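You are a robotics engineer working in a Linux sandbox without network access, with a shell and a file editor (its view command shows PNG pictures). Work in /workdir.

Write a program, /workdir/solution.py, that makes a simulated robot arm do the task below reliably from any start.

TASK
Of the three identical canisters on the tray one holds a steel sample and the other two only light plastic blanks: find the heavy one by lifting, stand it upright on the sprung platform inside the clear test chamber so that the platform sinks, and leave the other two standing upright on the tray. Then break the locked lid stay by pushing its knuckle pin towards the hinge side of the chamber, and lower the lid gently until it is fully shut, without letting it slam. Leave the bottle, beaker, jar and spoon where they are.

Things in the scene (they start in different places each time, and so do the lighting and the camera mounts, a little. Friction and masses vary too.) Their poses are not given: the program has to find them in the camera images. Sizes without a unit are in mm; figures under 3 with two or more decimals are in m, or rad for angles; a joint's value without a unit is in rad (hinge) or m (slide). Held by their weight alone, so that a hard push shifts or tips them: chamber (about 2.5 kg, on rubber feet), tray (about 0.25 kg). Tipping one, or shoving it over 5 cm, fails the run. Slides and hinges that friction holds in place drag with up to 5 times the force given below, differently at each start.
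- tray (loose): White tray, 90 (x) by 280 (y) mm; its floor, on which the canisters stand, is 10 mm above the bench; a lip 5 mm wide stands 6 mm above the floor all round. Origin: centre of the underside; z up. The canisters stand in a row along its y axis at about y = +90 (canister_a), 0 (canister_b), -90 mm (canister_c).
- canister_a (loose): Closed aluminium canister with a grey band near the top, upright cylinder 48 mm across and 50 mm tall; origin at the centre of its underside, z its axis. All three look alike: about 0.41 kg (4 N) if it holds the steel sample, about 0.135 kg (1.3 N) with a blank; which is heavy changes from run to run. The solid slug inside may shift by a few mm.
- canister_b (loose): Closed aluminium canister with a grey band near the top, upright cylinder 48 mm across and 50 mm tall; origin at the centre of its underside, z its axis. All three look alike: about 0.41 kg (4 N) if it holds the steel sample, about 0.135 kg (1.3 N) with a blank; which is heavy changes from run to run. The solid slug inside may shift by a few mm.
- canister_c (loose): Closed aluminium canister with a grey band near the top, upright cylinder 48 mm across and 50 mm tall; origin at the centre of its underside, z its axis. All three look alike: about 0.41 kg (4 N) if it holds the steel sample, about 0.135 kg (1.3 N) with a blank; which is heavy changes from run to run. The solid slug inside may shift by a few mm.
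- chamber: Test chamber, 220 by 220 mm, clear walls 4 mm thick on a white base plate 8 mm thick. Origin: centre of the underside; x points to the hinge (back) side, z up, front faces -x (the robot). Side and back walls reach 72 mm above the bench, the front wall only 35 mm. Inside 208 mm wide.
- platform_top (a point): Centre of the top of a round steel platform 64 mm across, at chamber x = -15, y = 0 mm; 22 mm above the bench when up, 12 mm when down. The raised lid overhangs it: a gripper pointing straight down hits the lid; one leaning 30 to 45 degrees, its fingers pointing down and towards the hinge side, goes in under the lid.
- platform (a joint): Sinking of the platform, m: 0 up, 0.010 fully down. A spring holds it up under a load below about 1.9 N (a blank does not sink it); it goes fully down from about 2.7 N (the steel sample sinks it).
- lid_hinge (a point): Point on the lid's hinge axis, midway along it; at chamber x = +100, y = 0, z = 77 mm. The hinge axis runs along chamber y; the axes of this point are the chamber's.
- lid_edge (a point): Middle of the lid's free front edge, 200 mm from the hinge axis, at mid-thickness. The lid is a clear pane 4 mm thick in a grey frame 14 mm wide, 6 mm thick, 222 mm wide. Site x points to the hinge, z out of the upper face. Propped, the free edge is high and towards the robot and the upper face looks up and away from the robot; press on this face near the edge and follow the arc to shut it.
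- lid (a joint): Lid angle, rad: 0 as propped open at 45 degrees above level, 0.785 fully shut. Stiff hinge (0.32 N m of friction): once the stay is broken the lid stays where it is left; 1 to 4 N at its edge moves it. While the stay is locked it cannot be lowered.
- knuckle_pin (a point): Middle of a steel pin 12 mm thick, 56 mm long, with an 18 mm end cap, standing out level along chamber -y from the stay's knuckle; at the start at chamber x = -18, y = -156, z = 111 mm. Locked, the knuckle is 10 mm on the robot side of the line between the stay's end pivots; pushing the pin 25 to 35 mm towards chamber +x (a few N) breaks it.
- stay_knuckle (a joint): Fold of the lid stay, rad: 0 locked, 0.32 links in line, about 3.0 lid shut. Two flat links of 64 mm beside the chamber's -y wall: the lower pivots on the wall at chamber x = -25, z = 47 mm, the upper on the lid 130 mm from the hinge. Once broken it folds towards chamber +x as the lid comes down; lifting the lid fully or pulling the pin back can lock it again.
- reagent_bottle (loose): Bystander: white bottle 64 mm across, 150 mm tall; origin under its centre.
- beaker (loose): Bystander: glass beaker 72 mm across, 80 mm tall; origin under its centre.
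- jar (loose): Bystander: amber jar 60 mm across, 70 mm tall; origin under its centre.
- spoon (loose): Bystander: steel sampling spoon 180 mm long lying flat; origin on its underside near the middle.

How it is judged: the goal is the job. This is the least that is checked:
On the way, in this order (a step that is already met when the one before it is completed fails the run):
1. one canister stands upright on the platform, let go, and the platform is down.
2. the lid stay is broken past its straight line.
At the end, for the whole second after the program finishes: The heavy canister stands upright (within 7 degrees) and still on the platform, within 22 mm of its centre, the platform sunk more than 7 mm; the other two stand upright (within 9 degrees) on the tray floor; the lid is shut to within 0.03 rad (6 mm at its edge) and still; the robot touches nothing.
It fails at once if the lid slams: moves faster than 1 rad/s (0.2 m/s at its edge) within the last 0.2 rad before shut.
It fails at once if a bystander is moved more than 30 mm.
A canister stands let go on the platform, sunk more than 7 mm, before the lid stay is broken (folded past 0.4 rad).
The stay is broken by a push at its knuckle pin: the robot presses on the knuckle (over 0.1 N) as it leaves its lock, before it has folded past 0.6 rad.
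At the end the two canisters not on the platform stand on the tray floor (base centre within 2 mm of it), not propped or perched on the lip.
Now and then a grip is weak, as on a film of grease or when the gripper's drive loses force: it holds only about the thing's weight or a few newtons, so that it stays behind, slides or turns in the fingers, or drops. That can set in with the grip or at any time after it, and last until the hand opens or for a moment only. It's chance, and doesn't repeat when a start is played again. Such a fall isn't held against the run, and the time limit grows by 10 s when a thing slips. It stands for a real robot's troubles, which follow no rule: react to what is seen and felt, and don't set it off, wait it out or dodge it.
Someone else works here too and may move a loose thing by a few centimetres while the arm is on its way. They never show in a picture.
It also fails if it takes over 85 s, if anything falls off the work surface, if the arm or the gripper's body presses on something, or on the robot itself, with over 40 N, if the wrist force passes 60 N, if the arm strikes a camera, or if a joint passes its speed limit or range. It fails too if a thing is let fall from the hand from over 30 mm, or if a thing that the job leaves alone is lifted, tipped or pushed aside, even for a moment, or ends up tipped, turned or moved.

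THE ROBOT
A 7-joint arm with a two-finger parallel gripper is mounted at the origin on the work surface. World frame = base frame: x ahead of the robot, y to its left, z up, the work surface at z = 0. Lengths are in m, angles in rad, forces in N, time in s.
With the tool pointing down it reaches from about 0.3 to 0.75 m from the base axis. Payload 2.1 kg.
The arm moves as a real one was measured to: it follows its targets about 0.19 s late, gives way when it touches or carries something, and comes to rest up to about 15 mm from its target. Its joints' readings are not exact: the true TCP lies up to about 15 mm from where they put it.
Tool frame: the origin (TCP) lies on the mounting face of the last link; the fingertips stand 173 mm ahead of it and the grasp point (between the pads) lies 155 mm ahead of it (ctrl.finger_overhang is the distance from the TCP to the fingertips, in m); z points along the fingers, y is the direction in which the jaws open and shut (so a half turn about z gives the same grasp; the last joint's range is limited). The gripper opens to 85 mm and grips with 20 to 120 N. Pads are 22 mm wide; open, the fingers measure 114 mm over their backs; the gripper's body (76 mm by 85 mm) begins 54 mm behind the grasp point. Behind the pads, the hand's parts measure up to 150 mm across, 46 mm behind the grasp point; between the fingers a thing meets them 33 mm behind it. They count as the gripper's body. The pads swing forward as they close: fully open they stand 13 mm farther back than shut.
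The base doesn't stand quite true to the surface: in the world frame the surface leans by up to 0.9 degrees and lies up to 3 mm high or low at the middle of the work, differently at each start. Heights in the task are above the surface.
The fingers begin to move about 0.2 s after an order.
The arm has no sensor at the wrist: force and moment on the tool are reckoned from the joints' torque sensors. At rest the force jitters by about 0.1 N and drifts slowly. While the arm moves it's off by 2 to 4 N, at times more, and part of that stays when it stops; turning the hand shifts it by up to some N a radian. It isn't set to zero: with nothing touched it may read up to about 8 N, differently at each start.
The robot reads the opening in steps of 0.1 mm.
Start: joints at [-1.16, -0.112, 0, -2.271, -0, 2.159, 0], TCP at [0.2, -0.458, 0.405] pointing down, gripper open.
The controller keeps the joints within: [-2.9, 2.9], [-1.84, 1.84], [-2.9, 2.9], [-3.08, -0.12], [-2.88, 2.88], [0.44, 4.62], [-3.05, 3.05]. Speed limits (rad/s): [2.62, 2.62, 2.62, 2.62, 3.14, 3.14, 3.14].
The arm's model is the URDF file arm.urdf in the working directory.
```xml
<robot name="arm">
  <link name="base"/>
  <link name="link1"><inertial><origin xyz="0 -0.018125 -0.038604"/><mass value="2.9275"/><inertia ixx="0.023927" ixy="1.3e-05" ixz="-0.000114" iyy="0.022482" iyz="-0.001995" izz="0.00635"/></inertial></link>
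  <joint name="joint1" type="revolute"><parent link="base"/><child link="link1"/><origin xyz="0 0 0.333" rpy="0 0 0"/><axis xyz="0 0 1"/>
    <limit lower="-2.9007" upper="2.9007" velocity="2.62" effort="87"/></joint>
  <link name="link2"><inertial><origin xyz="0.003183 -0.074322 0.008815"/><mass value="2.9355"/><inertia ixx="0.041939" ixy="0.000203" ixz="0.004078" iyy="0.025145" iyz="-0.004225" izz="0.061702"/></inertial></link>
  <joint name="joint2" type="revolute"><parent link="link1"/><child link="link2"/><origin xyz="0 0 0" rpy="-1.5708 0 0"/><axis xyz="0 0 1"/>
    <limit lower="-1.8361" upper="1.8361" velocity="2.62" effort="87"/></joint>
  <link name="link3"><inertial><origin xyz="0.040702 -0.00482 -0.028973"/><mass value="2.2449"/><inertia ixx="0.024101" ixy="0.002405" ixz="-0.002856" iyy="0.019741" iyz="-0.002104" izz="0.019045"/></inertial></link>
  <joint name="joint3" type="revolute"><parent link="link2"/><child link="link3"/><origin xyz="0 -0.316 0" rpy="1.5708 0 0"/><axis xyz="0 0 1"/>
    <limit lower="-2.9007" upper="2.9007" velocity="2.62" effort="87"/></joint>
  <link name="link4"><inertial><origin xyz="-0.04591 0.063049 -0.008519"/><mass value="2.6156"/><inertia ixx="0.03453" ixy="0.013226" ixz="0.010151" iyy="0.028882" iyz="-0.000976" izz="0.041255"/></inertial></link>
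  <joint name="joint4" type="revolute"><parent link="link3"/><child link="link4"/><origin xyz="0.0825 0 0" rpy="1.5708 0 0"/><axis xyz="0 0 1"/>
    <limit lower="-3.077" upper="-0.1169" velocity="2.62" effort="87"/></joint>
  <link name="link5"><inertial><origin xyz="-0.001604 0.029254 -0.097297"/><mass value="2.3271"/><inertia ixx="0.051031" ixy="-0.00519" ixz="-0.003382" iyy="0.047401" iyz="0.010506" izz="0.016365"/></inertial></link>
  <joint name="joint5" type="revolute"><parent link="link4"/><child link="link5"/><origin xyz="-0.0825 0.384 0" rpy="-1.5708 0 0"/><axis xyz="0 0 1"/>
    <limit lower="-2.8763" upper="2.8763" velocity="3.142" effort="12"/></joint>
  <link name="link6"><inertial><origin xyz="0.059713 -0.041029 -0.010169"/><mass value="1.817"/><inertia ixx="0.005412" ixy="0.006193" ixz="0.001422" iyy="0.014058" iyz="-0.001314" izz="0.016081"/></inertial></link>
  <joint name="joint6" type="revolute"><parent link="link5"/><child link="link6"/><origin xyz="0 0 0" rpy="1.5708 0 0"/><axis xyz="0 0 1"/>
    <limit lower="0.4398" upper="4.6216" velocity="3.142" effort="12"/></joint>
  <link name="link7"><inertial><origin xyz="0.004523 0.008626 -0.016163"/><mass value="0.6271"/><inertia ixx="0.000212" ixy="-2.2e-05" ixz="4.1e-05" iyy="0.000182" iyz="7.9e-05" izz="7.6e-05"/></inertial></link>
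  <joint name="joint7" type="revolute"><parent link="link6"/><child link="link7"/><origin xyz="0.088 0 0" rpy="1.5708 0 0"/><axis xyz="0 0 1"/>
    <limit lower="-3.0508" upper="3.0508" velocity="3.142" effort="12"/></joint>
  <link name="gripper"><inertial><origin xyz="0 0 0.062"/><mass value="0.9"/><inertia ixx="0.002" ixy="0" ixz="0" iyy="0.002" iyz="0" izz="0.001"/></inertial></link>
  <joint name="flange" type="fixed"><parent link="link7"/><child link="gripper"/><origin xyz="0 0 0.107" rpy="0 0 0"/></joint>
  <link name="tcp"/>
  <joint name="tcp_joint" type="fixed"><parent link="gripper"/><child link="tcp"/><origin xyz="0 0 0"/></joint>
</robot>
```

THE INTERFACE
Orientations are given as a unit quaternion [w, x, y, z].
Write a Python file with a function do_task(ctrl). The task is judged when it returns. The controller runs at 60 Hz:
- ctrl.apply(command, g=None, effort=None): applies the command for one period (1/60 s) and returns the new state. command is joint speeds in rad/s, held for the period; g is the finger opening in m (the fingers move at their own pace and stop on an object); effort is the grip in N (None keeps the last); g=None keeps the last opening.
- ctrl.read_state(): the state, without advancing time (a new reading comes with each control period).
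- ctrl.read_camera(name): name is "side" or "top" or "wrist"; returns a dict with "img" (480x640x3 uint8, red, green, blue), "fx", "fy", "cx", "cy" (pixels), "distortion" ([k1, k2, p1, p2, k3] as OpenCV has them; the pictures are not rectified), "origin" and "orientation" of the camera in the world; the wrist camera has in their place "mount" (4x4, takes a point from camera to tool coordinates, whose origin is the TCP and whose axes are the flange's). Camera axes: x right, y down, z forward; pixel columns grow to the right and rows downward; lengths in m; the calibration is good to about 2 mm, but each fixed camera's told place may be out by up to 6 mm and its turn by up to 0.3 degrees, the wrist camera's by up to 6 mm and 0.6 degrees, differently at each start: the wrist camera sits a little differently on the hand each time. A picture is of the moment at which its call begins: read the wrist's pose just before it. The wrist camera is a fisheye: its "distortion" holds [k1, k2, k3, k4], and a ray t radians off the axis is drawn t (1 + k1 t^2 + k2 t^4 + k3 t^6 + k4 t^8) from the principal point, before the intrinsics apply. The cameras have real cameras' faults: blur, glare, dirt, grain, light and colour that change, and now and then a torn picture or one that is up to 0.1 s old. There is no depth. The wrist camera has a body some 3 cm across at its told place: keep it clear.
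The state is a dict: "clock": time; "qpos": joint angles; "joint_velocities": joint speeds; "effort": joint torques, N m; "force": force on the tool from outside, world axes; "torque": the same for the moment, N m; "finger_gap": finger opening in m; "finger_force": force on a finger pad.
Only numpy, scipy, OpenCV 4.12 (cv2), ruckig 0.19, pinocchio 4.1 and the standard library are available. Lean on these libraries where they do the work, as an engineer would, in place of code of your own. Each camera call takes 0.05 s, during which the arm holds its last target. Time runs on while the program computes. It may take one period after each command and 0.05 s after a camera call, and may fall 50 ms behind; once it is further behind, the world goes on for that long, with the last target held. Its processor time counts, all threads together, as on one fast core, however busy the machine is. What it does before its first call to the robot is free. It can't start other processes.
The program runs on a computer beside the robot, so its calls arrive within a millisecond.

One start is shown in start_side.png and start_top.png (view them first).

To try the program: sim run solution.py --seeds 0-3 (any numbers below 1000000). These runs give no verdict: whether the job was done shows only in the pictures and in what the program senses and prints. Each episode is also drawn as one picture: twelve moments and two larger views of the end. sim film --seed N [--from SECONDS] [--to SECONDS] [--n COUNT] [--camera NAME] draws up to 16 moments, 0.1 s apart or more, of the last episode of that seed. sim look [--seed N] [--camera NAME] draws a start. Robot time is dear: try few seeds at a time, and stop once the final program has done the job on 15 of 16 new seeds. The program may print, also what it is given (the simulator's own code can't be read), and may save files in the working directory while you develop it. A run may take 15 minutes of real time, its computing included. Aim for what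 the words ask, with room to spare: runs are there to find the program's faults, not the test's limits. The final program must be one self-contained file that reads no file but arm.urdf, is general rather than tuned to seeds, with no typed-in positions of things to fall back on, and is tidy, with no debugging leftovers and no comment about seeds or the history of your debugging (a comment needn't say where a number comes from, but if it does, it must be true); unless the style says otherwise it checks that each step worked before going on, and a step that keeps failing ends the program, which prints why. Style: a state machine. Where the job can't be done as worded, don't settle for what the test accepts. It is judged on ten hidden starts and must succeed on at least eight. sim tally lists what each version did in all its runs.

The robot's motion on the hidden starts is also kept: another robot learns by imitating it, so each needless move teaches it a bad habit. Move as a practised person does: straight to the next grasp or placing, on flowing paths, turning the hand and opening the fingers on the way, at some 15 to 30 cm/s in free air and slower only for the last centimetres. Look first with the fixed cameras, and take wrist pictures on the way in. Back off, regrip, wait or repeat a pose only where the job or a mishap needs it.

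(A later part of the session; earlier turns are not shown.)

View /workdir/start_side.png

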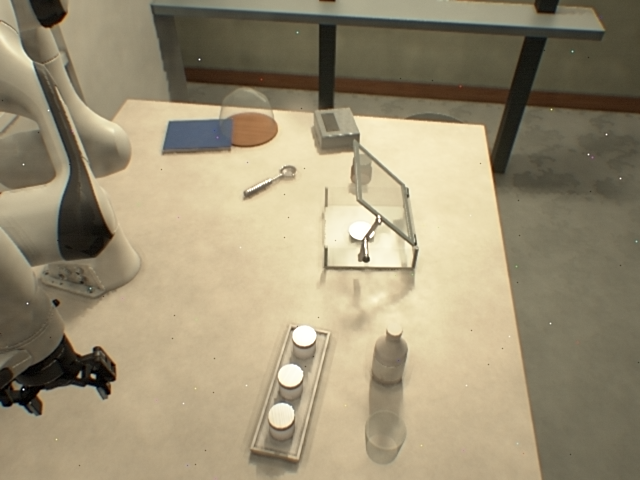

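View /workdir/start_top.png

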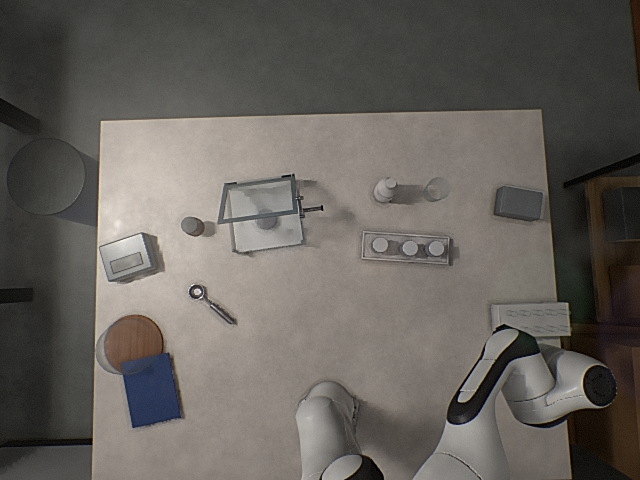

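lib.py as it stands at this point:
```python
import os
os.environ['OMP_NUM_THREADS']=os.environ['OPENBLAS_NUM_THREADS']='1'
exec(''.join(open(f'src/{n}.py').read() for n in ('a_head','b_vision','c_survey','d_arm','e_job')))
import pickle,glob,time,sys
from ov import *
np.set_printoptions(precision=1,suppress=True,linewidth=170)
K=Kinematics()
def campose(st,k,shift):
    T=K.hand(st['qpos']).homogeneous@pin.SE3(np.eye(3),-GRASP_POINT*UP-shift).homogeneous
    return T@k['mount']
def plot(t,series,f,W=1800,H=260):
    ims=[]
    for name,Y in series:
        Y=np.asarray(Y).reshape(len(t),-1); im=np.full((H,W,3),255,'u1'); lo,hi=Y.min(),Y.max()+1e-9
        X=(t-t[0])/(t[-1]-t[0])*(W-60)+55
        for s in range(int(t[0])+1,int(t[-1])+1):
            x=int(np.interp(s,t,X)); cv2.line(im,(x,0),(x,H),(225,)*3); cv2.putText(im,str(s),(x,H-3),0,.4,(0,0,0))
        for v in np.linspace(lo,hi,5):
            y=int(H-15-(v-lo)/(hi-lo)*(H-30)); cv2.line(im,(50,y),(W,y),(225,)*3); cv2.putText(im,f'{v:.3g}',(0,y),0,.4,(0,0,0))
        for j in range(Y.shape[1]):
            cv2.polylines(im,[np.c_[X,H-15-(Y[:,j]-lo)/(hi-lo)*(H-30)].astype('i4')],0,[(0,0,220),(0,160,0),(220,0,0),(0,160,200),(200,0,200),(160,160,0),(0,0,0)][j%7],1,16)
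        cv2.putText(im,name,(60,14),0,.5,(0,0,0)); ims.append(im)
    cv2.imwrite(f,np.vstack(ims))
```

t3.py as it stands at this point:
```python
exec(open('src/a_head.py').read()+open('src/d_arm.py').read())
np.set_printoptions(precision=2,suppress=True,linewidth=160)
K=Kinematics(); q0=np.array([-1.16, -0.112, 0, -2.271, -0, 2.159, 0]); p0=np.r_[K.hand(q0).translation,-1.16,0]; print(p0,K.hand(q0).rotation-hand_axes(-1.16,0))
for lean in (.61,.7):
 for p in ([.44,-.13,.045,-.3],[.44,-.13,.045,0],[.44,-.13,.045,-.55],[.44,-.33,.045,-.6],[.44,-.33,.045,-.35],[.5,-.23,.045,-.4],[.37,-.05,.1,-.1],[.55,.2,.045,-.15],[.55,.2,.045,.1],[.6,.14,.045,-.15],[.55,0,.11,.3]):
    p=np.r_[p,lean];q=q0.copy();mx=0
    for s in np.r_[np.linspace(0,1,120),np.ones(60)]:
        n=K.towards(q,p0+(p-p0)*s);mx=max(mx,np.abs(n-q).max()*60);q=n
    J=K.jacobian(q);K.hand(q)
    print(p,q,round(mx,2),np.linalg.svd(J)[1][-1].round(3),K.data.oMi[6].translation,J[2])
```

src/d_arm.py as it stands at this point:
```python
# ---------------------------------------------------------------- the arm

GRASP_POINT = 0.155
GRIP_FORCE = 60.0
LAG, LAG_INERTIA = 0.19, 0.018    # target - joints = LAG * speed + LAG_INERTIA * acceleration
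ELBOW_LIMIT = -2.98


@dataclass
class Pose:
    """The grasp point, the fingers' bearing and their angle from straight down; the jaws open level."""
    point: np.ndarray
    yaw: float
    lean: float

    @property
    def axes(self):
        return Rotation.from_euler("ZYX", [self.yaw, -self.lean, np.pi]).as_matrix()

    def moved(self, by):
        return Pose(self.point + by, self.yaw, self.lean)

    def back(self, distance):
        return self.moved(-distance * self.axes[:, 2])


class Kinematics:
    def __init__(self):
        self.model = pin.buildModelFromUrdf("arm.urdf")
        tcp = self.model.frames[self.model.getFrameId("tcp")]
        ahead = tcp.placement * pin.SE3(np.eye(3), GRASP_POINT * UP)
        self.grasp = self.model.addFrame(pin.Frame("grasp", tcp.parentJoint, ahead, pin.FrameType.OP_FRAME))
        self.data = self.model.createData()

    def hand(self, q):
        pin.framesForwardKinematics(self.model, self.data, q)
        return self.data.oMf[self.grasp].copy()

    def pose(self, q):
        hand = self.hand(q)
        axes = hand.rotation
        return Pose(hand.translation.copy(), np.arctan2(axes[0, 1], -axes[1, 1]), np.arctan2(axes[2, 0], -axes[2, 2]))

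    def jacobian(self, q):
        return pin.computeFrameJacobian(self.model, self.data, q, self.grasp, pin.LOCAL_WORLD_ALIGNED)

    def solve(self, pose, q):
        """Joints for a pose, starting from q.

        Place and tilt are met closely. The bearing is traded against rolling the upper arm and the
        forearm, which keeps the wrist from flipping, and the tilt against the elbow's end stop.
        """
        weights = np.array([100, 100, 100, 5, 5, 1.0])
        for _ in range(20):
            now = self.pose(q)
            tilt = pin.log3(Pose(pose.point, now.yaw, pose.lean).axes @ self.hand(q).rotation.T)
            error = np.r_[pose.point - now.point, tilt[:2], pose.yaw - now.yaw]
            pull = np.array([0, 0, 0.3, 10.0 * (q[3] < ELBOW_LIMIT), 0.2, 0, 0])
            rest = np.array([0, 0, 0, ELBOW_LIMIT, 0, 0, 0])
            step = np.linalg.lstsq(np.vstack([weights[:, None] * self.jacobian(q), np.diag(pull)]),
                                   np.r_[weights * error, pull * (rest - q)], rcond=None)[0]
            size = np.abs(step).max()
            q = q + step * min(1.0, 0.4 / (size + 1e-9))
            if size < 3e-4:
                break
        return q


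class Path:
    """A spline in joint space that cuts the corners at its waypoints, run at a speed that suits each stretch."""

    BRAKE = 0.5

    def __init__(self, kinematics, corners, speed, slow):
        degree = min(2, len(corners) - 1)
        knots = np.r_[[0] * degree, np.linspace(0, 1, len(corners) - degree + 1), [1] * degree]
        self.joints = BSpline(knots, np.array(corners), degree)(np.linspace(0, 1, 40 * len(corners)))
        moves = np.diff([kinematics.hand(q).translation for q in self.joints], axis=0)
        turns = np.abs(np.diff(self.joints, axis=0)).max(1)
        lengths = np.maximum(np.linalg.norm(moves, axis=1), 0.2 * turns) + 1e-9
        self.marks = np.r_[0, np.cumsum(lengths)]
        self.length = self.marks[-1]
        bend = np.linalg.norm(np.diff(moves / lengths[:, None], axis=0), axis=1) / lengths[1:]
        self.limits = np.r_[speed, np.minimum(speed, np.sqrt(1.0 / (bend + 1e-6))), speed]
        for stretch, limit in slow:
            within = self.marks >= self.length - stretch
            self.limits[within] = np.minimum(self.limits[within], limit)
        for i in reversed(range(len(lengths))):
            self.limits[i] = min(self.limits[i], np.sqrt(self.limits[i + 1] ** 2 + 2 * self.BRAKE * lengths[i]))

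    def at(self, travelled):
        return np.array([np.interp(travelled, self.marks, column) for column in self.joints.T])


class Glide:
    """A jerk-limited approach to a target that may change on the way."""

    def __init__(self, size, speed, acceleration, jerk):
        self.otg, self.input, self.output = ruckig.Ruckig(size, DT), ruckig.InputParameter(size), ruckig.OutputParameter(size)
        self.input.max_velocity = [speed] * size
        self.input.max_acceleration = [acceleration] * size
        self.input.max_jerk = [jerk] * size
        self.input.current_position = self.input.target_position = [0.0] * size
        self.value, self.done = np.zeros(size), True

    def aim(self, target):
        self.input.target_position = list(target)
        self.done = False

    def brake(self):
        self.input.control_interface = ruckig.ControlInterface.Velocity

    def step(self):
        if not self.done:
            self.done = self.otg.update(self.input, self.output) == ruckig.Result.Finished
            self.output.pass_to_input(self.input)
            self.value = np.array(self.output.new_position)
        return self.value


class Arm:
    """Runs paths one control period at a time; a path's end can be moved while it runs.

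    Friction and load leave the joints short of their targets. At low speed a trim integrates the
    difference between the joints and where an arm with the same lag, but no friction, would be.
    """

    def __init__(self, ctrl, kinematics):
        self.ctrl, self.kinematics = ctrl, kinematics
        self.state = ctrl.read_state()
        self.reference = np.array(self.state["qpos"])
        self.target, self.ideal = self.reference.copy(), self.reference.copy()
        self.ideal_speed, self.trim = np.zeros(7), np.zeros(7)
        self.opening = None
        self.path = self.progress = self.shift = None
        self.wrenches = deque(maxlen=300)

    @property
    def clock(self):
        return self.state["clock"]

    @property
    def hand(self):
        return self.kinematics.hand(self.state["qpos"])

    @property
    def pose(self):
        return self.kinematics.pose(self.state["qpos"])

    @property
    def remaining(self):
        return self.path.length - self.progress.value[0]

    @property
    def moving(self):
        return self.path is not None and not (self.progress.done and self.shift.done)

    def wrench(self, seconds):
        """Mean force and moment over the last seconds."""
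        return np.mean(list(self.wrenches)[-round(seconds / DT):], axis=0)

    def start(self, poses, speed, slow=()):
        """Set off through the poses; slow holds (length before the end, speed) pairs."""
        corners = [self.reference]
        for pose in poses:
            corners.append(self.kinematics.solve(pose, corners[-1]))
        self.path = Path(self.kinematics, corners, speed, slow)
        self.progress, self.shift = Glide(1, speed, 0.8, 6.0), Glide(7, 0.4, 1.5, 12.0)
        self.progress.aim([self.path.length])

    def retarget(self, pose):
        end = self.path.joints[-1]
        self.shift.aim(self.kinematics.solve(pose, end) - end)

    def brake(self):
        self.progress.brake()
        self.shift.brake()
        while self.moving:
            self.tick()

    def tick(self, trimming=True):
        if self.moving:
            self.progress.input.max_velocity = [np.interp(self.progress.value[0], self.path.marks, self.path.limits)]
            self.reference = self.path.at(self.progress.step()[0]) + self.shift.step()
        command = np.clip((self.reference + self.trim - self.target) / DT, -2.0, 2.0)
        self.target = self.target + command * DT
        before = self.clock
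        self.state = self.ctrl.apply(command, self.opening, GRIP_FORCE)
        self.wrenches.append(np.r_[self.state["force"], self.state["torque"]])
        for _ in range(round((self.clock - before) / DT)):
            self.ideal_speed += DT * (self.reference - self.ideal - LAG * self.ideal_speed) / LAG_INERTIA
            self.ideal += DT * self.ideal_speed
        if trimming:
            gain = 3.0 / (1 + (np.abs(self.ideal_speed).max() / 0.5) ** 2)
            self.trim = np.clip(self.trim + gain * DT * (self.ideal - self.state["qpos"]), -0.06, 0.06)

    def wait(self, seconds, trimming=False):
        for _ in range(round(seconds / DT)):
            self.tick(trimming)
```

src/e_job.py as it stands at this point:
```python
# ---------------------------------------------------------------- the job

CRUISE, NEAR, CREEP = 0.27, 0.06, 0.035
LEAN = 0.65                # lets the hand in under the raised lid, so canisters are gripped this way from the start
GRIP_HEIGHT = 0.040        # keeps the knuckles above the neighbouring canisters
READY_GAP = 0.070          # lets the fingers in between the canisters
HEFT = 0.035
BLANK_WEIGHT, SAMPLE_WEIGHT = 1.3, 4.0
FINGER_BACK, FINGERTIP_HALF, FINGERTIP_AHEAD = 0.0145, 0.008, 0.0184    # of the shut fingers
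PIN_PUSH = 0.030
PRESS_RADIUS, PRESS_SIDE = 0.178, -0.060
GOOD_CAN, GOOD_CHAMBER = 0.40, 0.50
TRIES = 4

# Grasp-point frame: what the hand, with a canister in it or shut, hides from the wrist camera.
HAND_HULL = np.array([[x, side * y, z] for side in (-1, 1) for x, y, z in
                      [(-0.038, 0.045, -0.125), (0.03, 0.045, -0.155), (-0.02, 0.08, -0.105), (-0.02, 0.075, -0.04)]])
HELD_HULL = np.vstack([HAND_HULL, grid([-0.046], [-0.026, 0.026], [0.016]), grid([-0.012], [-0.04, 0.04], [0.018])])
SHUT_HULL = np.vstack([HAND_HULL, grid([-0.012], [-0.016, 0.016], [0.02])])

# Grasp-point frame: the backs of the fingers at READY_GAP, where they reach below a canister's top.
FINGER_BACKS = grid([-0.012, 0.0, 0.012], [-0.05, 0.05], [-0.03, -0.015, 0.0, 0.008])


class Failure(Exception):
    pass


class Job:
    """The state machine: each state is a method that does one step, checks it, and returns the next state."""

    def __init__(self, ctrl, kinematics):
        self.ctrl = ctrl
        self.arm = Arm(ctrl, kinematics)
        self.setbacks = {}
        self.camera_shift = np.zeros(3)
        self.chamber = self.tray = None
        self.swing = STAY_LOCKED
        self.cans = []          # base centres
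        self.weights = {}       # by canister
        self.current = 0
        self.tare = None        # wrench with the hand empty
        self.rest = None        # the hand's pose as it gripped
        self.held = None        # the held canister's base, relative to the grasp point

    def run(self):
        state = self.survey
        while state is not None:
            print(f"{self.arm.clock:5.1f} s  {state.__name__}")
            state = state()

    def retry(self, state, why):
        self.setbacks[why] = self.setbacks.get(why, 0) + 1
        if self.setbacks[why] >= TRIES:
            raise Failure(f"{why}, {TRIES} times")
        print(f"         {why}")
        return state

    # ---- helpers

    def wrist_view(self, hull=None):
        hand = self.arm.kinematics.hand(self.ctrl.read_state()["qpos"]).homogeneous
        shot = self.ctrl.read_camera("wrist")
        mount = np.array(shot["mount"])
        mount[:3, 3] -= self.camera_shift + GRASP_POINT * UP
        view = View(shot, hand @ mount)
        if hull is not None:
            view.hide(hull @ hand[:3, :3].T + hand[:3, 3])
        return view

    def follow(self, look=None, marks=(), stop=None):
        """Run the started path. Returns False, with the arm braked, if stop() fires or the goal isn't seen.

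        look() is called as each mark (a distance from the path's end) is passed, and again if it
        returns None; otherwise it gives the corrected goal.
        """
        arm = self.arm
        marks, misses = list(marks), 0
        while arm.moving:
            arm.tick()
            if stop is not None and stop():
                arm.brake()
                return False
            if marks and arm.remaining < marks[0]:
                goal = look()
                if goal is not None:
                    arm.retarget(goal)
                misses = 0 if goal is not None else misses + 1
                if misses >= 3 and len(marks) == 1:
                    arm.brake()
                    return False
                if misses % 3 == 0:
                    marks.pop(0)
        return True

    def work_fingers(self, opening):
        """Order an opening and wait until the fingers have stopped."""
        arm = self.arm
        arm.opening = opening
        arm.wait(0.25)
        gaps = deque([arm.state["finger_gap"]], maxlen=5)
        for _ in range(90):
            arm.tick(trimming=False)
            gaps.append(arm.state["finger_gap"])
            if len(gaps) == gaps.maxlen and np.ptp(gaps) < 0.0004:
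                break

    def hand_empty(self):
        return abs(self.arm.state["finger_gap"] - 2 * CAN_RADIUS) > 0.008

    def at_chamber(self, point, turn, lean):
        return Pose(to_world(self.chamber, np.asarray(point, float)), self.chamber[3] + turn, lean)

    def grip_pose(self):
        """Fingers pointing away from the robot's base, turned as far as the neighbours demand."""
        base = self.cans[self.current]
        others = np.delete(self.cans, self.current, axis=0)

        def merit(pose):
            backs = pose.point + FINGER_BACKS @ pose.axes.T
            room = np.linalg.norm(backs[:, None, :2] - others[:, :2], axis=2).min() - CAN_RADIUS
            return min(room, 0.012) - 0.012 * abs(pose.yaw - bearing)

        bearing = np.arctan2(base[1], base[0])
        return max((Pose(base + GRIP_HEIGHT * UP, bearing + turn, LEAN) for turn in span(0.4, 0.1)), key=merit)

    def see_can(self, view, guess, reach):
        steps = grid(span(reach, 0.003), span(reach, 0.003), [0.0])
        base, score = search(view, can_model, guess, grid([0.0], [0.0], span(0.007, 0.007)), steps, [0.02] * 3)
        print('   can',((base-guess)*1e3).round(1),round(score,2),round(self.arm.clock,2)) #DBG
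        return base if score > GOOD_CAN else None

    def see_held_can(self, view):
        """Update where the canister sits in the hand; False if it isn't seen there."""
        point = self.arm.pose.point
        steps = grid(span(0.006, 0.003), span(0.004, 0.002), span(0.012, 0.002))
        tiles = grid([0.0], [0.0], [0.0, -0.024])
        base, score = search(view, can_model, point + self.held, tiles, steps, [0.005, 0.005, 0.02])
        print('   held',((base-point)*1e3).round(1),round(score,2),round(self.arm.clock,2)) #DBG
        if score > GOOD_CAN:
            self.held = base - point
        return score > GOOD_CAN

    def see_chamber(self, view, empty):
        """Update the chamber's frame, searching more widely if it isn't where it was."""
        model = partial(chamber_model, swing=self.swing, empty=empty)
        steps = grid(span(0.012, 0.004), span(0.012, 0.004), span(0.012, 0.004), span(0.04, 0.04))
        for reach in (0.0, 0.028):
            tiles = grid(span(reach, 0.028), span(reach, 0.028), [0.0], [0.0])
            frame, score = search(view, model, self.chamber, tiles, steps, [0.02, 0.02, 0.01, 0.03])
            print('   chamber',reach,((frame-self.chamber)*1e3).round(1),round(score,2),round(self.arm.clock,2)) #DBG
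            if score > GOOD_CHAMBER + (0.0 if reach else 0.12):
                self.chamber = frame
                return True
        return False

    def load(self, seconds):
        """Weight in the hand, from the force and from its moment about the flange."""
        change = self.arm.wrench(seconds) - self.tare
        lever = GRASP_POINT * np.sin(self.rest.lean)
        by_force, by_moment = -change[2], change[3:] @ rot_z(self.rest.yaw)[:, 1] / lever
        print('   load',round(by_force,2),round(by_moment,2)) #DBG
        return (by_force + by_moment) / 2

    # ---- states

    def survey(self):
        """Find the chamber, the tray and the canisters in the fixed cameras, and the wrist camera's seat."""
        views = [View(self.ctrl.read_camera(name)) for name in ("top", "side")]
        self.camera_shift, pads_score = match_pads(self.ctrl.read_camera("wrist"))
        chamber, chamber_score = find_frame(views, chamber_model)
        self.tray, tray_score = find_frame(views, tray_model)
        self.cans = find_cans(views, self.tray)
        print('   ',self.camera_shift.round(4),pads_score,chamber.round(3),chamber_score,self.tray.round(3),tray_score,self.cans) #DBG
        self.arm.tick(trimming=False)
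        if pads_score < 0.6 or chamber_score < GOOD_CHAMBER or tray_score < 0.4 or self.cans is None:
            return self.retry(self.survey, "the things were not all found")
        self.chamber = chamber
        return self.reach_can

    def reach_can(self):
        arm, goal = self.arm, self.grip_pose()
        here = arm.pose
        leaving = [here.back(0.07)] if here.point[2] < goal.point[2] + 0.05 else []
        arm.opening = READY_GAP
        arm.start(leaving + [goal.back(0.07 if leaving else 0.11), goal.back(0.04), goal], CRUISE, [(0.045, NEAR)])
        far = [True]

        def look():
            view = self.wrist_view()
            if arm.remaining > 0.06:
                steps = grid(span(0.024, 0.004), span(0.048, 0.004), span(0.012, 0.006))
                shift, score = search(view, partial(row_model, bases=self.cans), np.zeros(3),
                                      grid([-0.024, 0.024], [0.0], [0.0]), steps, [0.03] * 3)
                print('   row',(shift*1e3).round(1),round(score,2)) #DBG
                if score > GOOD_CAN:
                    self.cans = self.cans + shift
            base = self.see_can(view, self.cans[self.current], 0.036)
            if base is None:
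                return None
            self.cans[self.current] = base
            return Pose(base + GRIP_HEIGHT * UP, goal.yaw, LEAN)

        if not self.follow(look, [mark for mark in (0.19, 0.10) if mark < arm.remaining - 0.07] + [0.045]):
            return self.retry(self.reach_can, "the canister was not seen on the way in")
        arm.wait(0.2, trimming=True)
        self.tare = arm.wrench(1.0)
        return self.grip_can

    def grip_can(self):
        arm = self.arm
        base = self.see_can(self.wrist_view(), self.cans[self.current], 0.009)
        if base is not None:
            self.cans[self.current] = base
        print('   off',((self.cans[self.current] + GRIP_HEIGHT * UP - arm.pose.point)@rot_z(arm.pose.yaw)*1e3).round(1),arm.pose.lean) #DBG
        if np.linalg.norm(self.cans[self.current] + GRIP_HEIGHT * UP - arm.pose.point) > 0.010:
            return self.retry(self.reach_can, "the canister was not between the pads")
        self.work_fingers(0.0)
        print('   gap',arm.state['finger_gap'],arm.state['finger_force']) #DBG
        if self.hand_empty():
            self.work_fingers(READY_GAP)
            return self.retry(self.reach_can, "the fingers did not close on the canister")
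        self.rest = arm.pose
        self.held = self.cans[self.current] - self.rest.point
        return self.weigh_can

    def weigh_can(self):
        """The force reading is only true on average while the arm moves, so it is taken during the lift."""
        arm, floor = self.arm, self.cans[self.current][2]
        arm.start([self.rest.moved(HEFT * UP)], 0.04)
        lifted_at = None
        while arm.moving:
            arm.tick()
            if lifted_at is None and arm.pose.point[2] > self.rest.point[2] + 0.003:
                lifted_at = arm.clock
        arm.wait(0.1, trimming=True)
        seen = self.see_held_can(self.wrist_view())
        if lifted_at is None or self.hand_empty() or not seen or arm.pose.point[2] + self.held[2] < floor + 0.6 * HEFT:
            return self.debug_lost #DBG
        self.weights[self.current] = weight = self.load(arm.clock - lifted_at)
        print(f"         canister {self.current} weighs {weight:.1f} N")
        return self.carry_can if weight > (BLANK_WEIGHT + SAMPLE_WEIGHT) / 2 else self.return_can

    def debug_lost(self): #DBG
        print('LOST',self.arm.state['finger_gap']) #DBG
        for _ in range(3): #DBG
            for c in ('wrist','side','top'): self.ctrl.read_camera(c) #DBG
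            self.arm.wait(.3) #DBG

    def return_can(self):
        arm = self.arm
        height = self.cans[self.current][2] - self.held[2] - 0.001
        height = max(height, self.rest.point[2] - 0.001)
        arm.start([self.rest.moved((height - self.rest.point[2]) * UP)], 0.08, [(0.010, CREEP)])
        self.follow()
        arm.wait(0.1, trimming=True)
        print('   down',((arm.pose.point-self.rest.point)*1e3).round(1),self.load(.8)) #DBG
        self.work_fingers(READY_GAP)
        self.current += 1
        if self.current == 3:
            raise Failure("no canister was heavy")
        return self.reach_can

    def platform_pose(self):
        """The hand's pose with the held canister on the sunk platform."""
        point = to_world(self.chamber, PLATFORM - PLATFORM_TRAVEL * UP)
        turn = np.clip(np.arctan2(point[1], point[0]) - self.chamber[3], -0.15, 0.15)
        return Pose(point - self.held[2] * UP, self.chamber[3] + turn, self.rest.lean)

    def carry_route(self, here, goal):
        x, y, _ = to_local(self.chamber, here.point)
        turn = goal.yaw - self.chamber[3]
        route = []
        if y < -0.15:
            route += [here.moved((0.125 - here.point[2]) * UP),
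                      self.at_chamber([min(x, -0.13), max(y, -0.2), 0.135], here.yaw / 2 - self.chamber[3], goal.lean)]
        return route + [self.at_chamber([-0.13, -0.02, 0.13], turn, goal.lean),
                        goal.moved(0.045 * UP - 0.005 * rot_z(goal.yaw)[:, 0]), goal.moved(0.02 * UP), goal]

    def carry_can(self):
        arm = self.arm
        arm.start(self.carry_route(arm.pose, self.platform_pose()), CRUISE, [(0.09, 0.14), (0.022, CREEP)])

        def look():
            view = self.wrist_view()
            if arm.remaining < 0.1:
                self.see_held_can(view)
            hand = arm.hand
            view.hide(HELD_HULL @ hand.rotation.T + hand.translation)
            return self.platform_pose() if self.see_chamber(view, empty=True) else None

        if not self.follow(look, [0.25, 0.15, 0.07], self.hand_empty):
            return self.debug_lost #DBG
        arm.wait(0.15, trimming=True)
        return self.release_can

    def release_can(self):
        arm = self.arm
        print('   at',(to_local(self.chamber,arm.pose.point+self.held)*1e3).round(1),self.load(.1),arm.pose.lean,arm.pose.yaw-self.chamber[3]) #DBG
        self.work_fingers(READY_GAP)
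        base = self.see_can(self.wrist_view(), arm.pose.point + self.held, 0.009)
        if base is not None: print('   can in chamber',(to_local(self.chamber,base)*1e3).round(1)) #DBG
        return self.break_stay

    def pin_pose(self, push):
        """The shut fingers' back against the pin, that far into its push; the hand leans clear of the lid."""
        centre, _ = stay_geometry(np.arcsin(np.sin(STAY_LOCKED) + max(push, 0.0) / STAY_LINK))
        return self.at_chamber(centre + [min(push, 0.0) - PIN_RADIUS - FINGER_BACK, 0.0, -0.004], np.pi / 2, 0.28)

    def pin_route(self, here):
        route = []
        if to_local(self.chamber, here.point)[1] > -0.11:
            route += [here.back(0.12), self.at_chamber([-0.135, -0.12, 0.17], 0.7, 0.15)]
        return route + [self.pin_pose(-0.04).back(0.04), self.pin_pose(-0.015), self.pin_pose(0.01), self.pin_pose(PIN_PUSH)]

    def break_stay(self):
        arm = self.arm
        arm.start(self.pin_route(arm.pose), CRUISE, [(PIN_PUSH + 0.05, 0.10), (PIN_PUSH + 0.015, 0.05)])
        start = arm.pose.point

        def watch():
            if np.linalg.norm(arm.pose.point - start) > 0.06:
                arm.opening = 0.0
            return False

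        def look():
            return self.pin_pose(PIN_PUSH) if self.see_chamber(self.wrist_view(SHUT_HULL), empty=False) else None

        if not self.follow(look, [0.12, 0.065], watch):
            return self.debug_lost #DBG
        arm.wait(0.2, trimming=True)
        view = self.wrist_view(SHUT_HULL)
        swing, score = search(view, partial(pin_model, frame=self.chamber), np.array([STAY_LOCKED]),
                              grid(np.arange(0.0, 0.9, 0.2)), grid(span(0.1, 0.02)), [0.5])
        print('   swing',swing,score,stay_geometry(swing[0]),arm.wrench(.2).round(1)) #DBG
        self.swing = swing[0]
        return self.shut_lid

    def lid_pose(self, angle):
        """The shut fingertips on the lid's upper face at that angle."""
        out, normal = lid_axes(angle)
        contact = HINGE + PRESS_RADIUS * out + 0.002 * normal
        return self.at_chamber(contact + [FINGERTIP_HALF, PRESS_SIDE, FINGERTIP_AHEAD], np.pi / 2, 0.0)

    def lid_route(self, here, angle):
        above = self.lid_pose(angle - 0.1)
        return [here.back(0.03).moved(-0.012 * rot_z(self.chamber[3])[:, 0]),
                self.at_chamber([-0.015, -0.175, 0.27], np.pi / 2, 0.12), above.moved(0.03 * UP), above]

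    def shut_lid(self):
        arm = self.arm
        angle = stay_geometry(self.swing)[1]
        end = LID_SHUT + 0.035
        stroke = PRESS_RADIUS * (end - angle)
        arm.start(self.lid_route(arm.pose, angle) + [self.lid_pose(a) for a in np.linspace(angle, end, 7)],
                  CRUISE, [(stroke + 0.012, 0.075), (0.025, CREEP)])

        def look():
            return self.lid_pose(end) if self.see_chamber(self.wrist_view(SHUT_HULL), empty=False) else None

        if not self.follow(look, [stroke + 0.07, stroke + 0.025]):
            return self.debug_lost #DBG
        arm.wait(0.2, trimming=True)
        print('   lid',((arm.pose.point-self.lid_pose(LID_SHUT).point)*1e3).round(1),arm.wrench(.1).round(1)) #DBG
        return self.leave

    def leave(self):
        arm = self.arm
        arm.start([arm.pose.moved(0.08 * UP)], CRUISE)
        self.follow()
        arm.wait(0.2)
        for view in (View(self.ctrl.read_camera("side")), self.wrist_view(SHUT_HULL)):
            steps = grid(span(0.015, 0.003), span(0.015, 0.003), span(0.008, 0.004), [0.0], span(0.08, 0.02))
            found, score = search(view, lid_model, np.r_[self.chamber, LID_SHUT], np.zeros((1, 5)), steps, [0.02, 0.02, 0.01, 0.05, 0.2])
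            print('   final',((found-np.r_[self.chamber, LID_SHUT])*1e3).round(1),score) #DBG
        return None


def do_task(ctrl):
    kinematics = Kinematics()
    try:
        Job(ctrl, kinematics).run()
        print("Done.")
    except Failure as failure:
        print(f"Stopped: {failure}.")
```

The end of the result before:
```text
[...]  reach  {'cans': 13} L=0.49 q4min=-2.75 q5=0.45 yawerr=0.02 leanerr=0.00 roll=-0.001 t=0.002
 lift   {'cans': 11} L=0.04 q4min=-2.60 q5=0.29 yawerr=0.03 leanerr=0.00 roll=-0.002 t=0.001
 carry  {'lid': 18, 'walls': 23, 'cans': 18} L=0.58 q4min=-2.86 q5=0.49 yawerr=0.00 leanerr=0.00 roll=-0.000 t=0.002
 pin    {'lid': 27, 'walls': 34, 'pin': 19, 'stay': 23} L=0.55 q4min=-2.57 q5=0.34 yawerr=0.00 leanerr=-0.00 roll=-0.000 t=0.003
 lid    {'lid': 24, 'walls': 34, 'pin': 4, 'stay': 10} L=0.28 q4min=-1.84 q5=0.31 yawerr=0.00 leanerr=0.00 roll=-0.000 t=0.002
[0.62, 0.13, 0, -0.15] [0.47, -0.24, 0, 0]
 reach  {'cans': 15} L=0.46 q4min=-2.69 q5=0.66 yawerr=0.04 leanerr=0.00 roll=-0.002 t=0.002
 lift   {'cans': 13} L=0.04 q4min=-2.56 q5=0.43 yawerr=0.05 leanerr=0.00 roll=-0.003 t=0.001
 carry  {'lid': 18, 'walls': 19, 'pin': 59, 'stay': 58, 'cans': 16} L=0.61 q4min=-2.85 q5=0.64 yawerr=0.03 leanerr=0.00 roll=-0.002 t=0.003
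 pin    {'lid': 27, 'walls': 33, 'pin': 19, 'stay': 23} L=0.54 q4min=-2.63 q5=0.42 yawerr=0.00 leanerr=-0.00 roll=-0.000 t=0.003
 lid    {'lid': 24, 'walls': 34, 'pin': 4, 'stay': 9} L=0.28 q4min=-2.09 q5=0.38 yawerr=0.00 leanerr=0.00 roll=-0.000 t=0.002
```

```bash
cd /workdir; python3 - <<'E'
s=open('src/d_arm.py').read()
s=s.replace('''    def solve(self, pose, q):
        """Joints for a pose, starting from q.
''','''    def posture(self, pose):
        """Joints for a pose, reached from the elbow-up posture that keeps the arm in one upright plane."""
        bearing = np.arctan2(pose.point[1], pose.point[0])
        turn = pose.yaw - bearing
        q = np.array([bearing, 0.3, 0.0, -2.5, 0.0, 2.8 + pose.lean * np.cos(turn), -turn])
        return self.solve(pose, self.solve(pose, q, planar=10.0))

    def solve(self, pose, q, planar=1.0):
        """Joints for a pose, near q.
''')
s=s.replace("[0, 0, 0.3, 10.0 * (q[3] < ELBOW_LIMIT), 0.2, 0, 0]","[0, 0, 0.3 * planar, 10.0 * (q[3] < ELBOW_LIMIT), 0.2 * planar, 0, 0]")
s=s.replace('''        corners = [self.reference]
        for pose in poses:
            corners.append(self.kinematics.solve(pose, corners[-1]))
''','''        corners = [self.reference] + [self.kinematics.posture(pose) for pose in poses]
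''')
open('src/d_arm.py','w').write(s)
E
sed -i 's/^LEAN = 0.65 /LEAN = 0.67 /' src/e_job.py; python3 t7.py | grep -v -e ' lid  ' -e lift
cat > mk.sh <<'E'
cat src/{a_head,b_vision,c_survey,d_arm,e_job}.py | grep -v '#DBG' > solution.py
cat src/{a_head,b_vision,c_survey,d_arm,e_job,rec}.py > dev.py
E
bash mk.sh
```

```text
[0.55, 0.134, 0, -0.15] [0.51, -0.215, 0, -0.2]
 reach  {'pin': 14, 'cans': 11} L=0.57 q4min=-2.85 q5=0.00 yawerr=0.00 leanerr=0.00 roll=-0.000 t=0.002
 carry  {'lid': 20, 'walls': 34, 'pin': 21, 'stay': 36, 'cans': 23} L=0.61 q4min=-2.98 q5=0.81 yawerr=0.03 leanerr=0.00 roll=-0.002 t=0.005
 pin    {'lid': 29, 'walls': 33, 'pin': 18, 'stay': 22} L=0.57 q4min=-2.84 q5=0.47 yawerr=0.00 leanerr=-0.00 roll=-0.001 t=0.006
[0.55, 0.2, 0, -0.15] [0.43, -0.22, 0, 0.18]
 reach  {'cans': 15} L=0.70 q4min=-3.02 q5=0.92 yawerr=0.00 leanerr=0.00 roll=-0.000 t=0.004
 carry  {'lid': 6, 'walls': 39, 'pin': 58, 'stay': 57, 'cans': 27} L=1.11 q4min=-3.01 q5=0.81 yawerr=0.05 leanerr=0.00 roll=-0.003 t=0.006
 pin    {'lid': 31, 'walls': 33, 'pin': 18, 'stay': 22} L=0.57 q4min=-2.77 q5=0.66 yawerr=0.00 leanerr=-0.00 roll=-0.001 t=0.007
[0.53, 0.13, 0, 0.15] [0.43, -0.22, 0, -0.2]
 reach  {'cans': 10} L=0.49 q4min=-2.81 q5=0.87 yawerr=0.05 leanerr=0.00 roll=-0.002 t=0.003
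 carry  {'lid': 19, 'walls': 47, 'cans': 35} L=1.06 q4min=-2.98 q5=1.03 yawerr=0.00 leanerr=0.00 roll=-0.000 t=0.005
 pin    {'lid': 27, 'walls': 36, 'pin': 18, 'stay': 22} L=0.59 q4min=-2.89 q5=0.37 yawerr=0.00 leanerr=-0.00 roll=-0.001 t=0.005
[0.62, 0.2, 0, 0.15] [0.5, -0.26, 0, 0.18]
 reach  {'cans': 12} L=0.49 q4min=-2.76 q5=0.43 yawerr=0.02 leanerr=0.00 roll=-0.001 t=0.002
 carry  {'lid': 20, 'walls': 23, 'cans': 18} L=0.58 q4min=-2.87 q5=0.47 yawerr=0.00 leanerr=0.00 roll=-0.000 t=0.003
 pin    {'lid': 30, 'walls': 34, 'pin': 19, 'stay': 23} L=0.55 q4min=-2.58 q5=0.34 yawerr=0.00 leanerr=-0.00 roll=-0.000 t=0.005
[0.62, 0.13, 0, -0.15] [0.47, -0.24, 0, 0]
 reach  {'cans': 14} L=0.47 q4min=-2.70 q5=0.65 yawerr=0.04 leanerr=0.00 roll=-0.002 t=0.003
 carry  {'lid': 20, 'walls': 19, 'pin': 59, 'stay': 59, 'cans': 16} L=0.61 q4min=-2.86 q5=0.63 yawerr=0.03 leanerr=0.00 roll=-0.002 t=0.005
 pin    {'lid': 30, 'walls': 33, 'pin': 19, 'stay': 23} L=0.55 q4min=-2.64 q5=0.42 yawerr=0.00 leanerr=-0.00 roll=-0.000 t=0.005
```

```bash
cd /workdir; cat > t8.py <<'E'
from lib import *
np.set_printoptions(precision=2)
for r,z in [(.44,.05),(.41,.09),(.38,.13),(.41,.13),(.45,.13)]:
  for turn in (0,.2,-.4):
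    p=Pose(np.array([r,0,z]),turn,.67);q=K.posture(p);e=K.pose(q);print(r,z,turn,q,round(e.yaw,2),round(e.lean,2),(e.point-p.point)*1e3)
E
python3 t8.py
```

```text
0.44 0.05 0 [-0.    0.39 -0.   -2.93  0.    3.99 -0.  ] 0.0 0.67 [-0. -0.  0.]
0.44 0.05 0.2 [-0.21  0.39  0.05 -2.92 -0.27  3.97 -0.1 ] 0.18 0.67 [-0.  0. -0.]
0.44 0.05 -0.4 [ 0.41  0.4  -0.09 -2.88  0.55  3.9   0.16] -0.36 0.67 [-0.   -0.01 -0.01]
0.41 0.09 0 [ 0.    0.1  -0.   -3.06  0.    3.76  0.  ] -0.0 0.61 [ 2.16  0.   -0.89]
0.41 0.09 0.2 [-0.25  0.19 -0.14 -2.98 -0.75  3.85  0.01] 0.35 0.67 [ 0.13 -0.04 -0.04]
0.41 0.09 -0.4 [ 0.42  0.19 -0.02 -2.98  0.76  3.83  0.04] -0.39 0.67 [ 0.03 -0.   -0.02]
0.38 0.13 0 [ 0.6  -0.02 -0.02 -2.99  1.26  3.72 -0.31] -0.43 0.65 [0.2  0.11 0.07]
0.38 0.13 0.2 [ 1.57 -1.58 -1.48 -2.98  1.03  4.5  -1.89] 0.22 0.67 [ 0.02 -0.01  0.04]
0.38 0.13 -0.4 [-0.01 -0.33  0.01 -2.94 -1.78  2.83  2.2 ] -0.52 0.66 [-0.04  0.02  0.03]
0.41 0.13 0 [ 0.46 -0.01 -0.02 -2.99  0.98  3.69 -0.26] -0.32 0.66 [0.19 0.08 0.04]
0.41 0.13 0.2 [-0.45 -0.    0.   -2.98 -0.99  3.7   0.23] 0.35 0.66 [ 0.11 -0.04  0.  ]
0.41 0.13 -0.4 [ 0.46  0.01 -0.   -2.98  1.    3.72 -0.21] -0.37 0.67 [ 0.03 -0.01 -0.03]
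0.45 0.13 0 [ 0.   -0.01 -0.   -2.99  0.    3.63 -0.  ] -0.0 0.65 [ 0.41  0.   -0.09]
0.45 0.13 0.2 [-0.2   0.01  0.01 -2.98 -0.42  3.67  0.1 ] 0.15 0.67 [-0.    0.01 -0.01]
0.45 0.13 -0.4 [ 0.39  0.06 -0.03 -2.9   0.84  3.68 -0.21] -0.31 0.67 [-0.   -0.02 -0.03]
```

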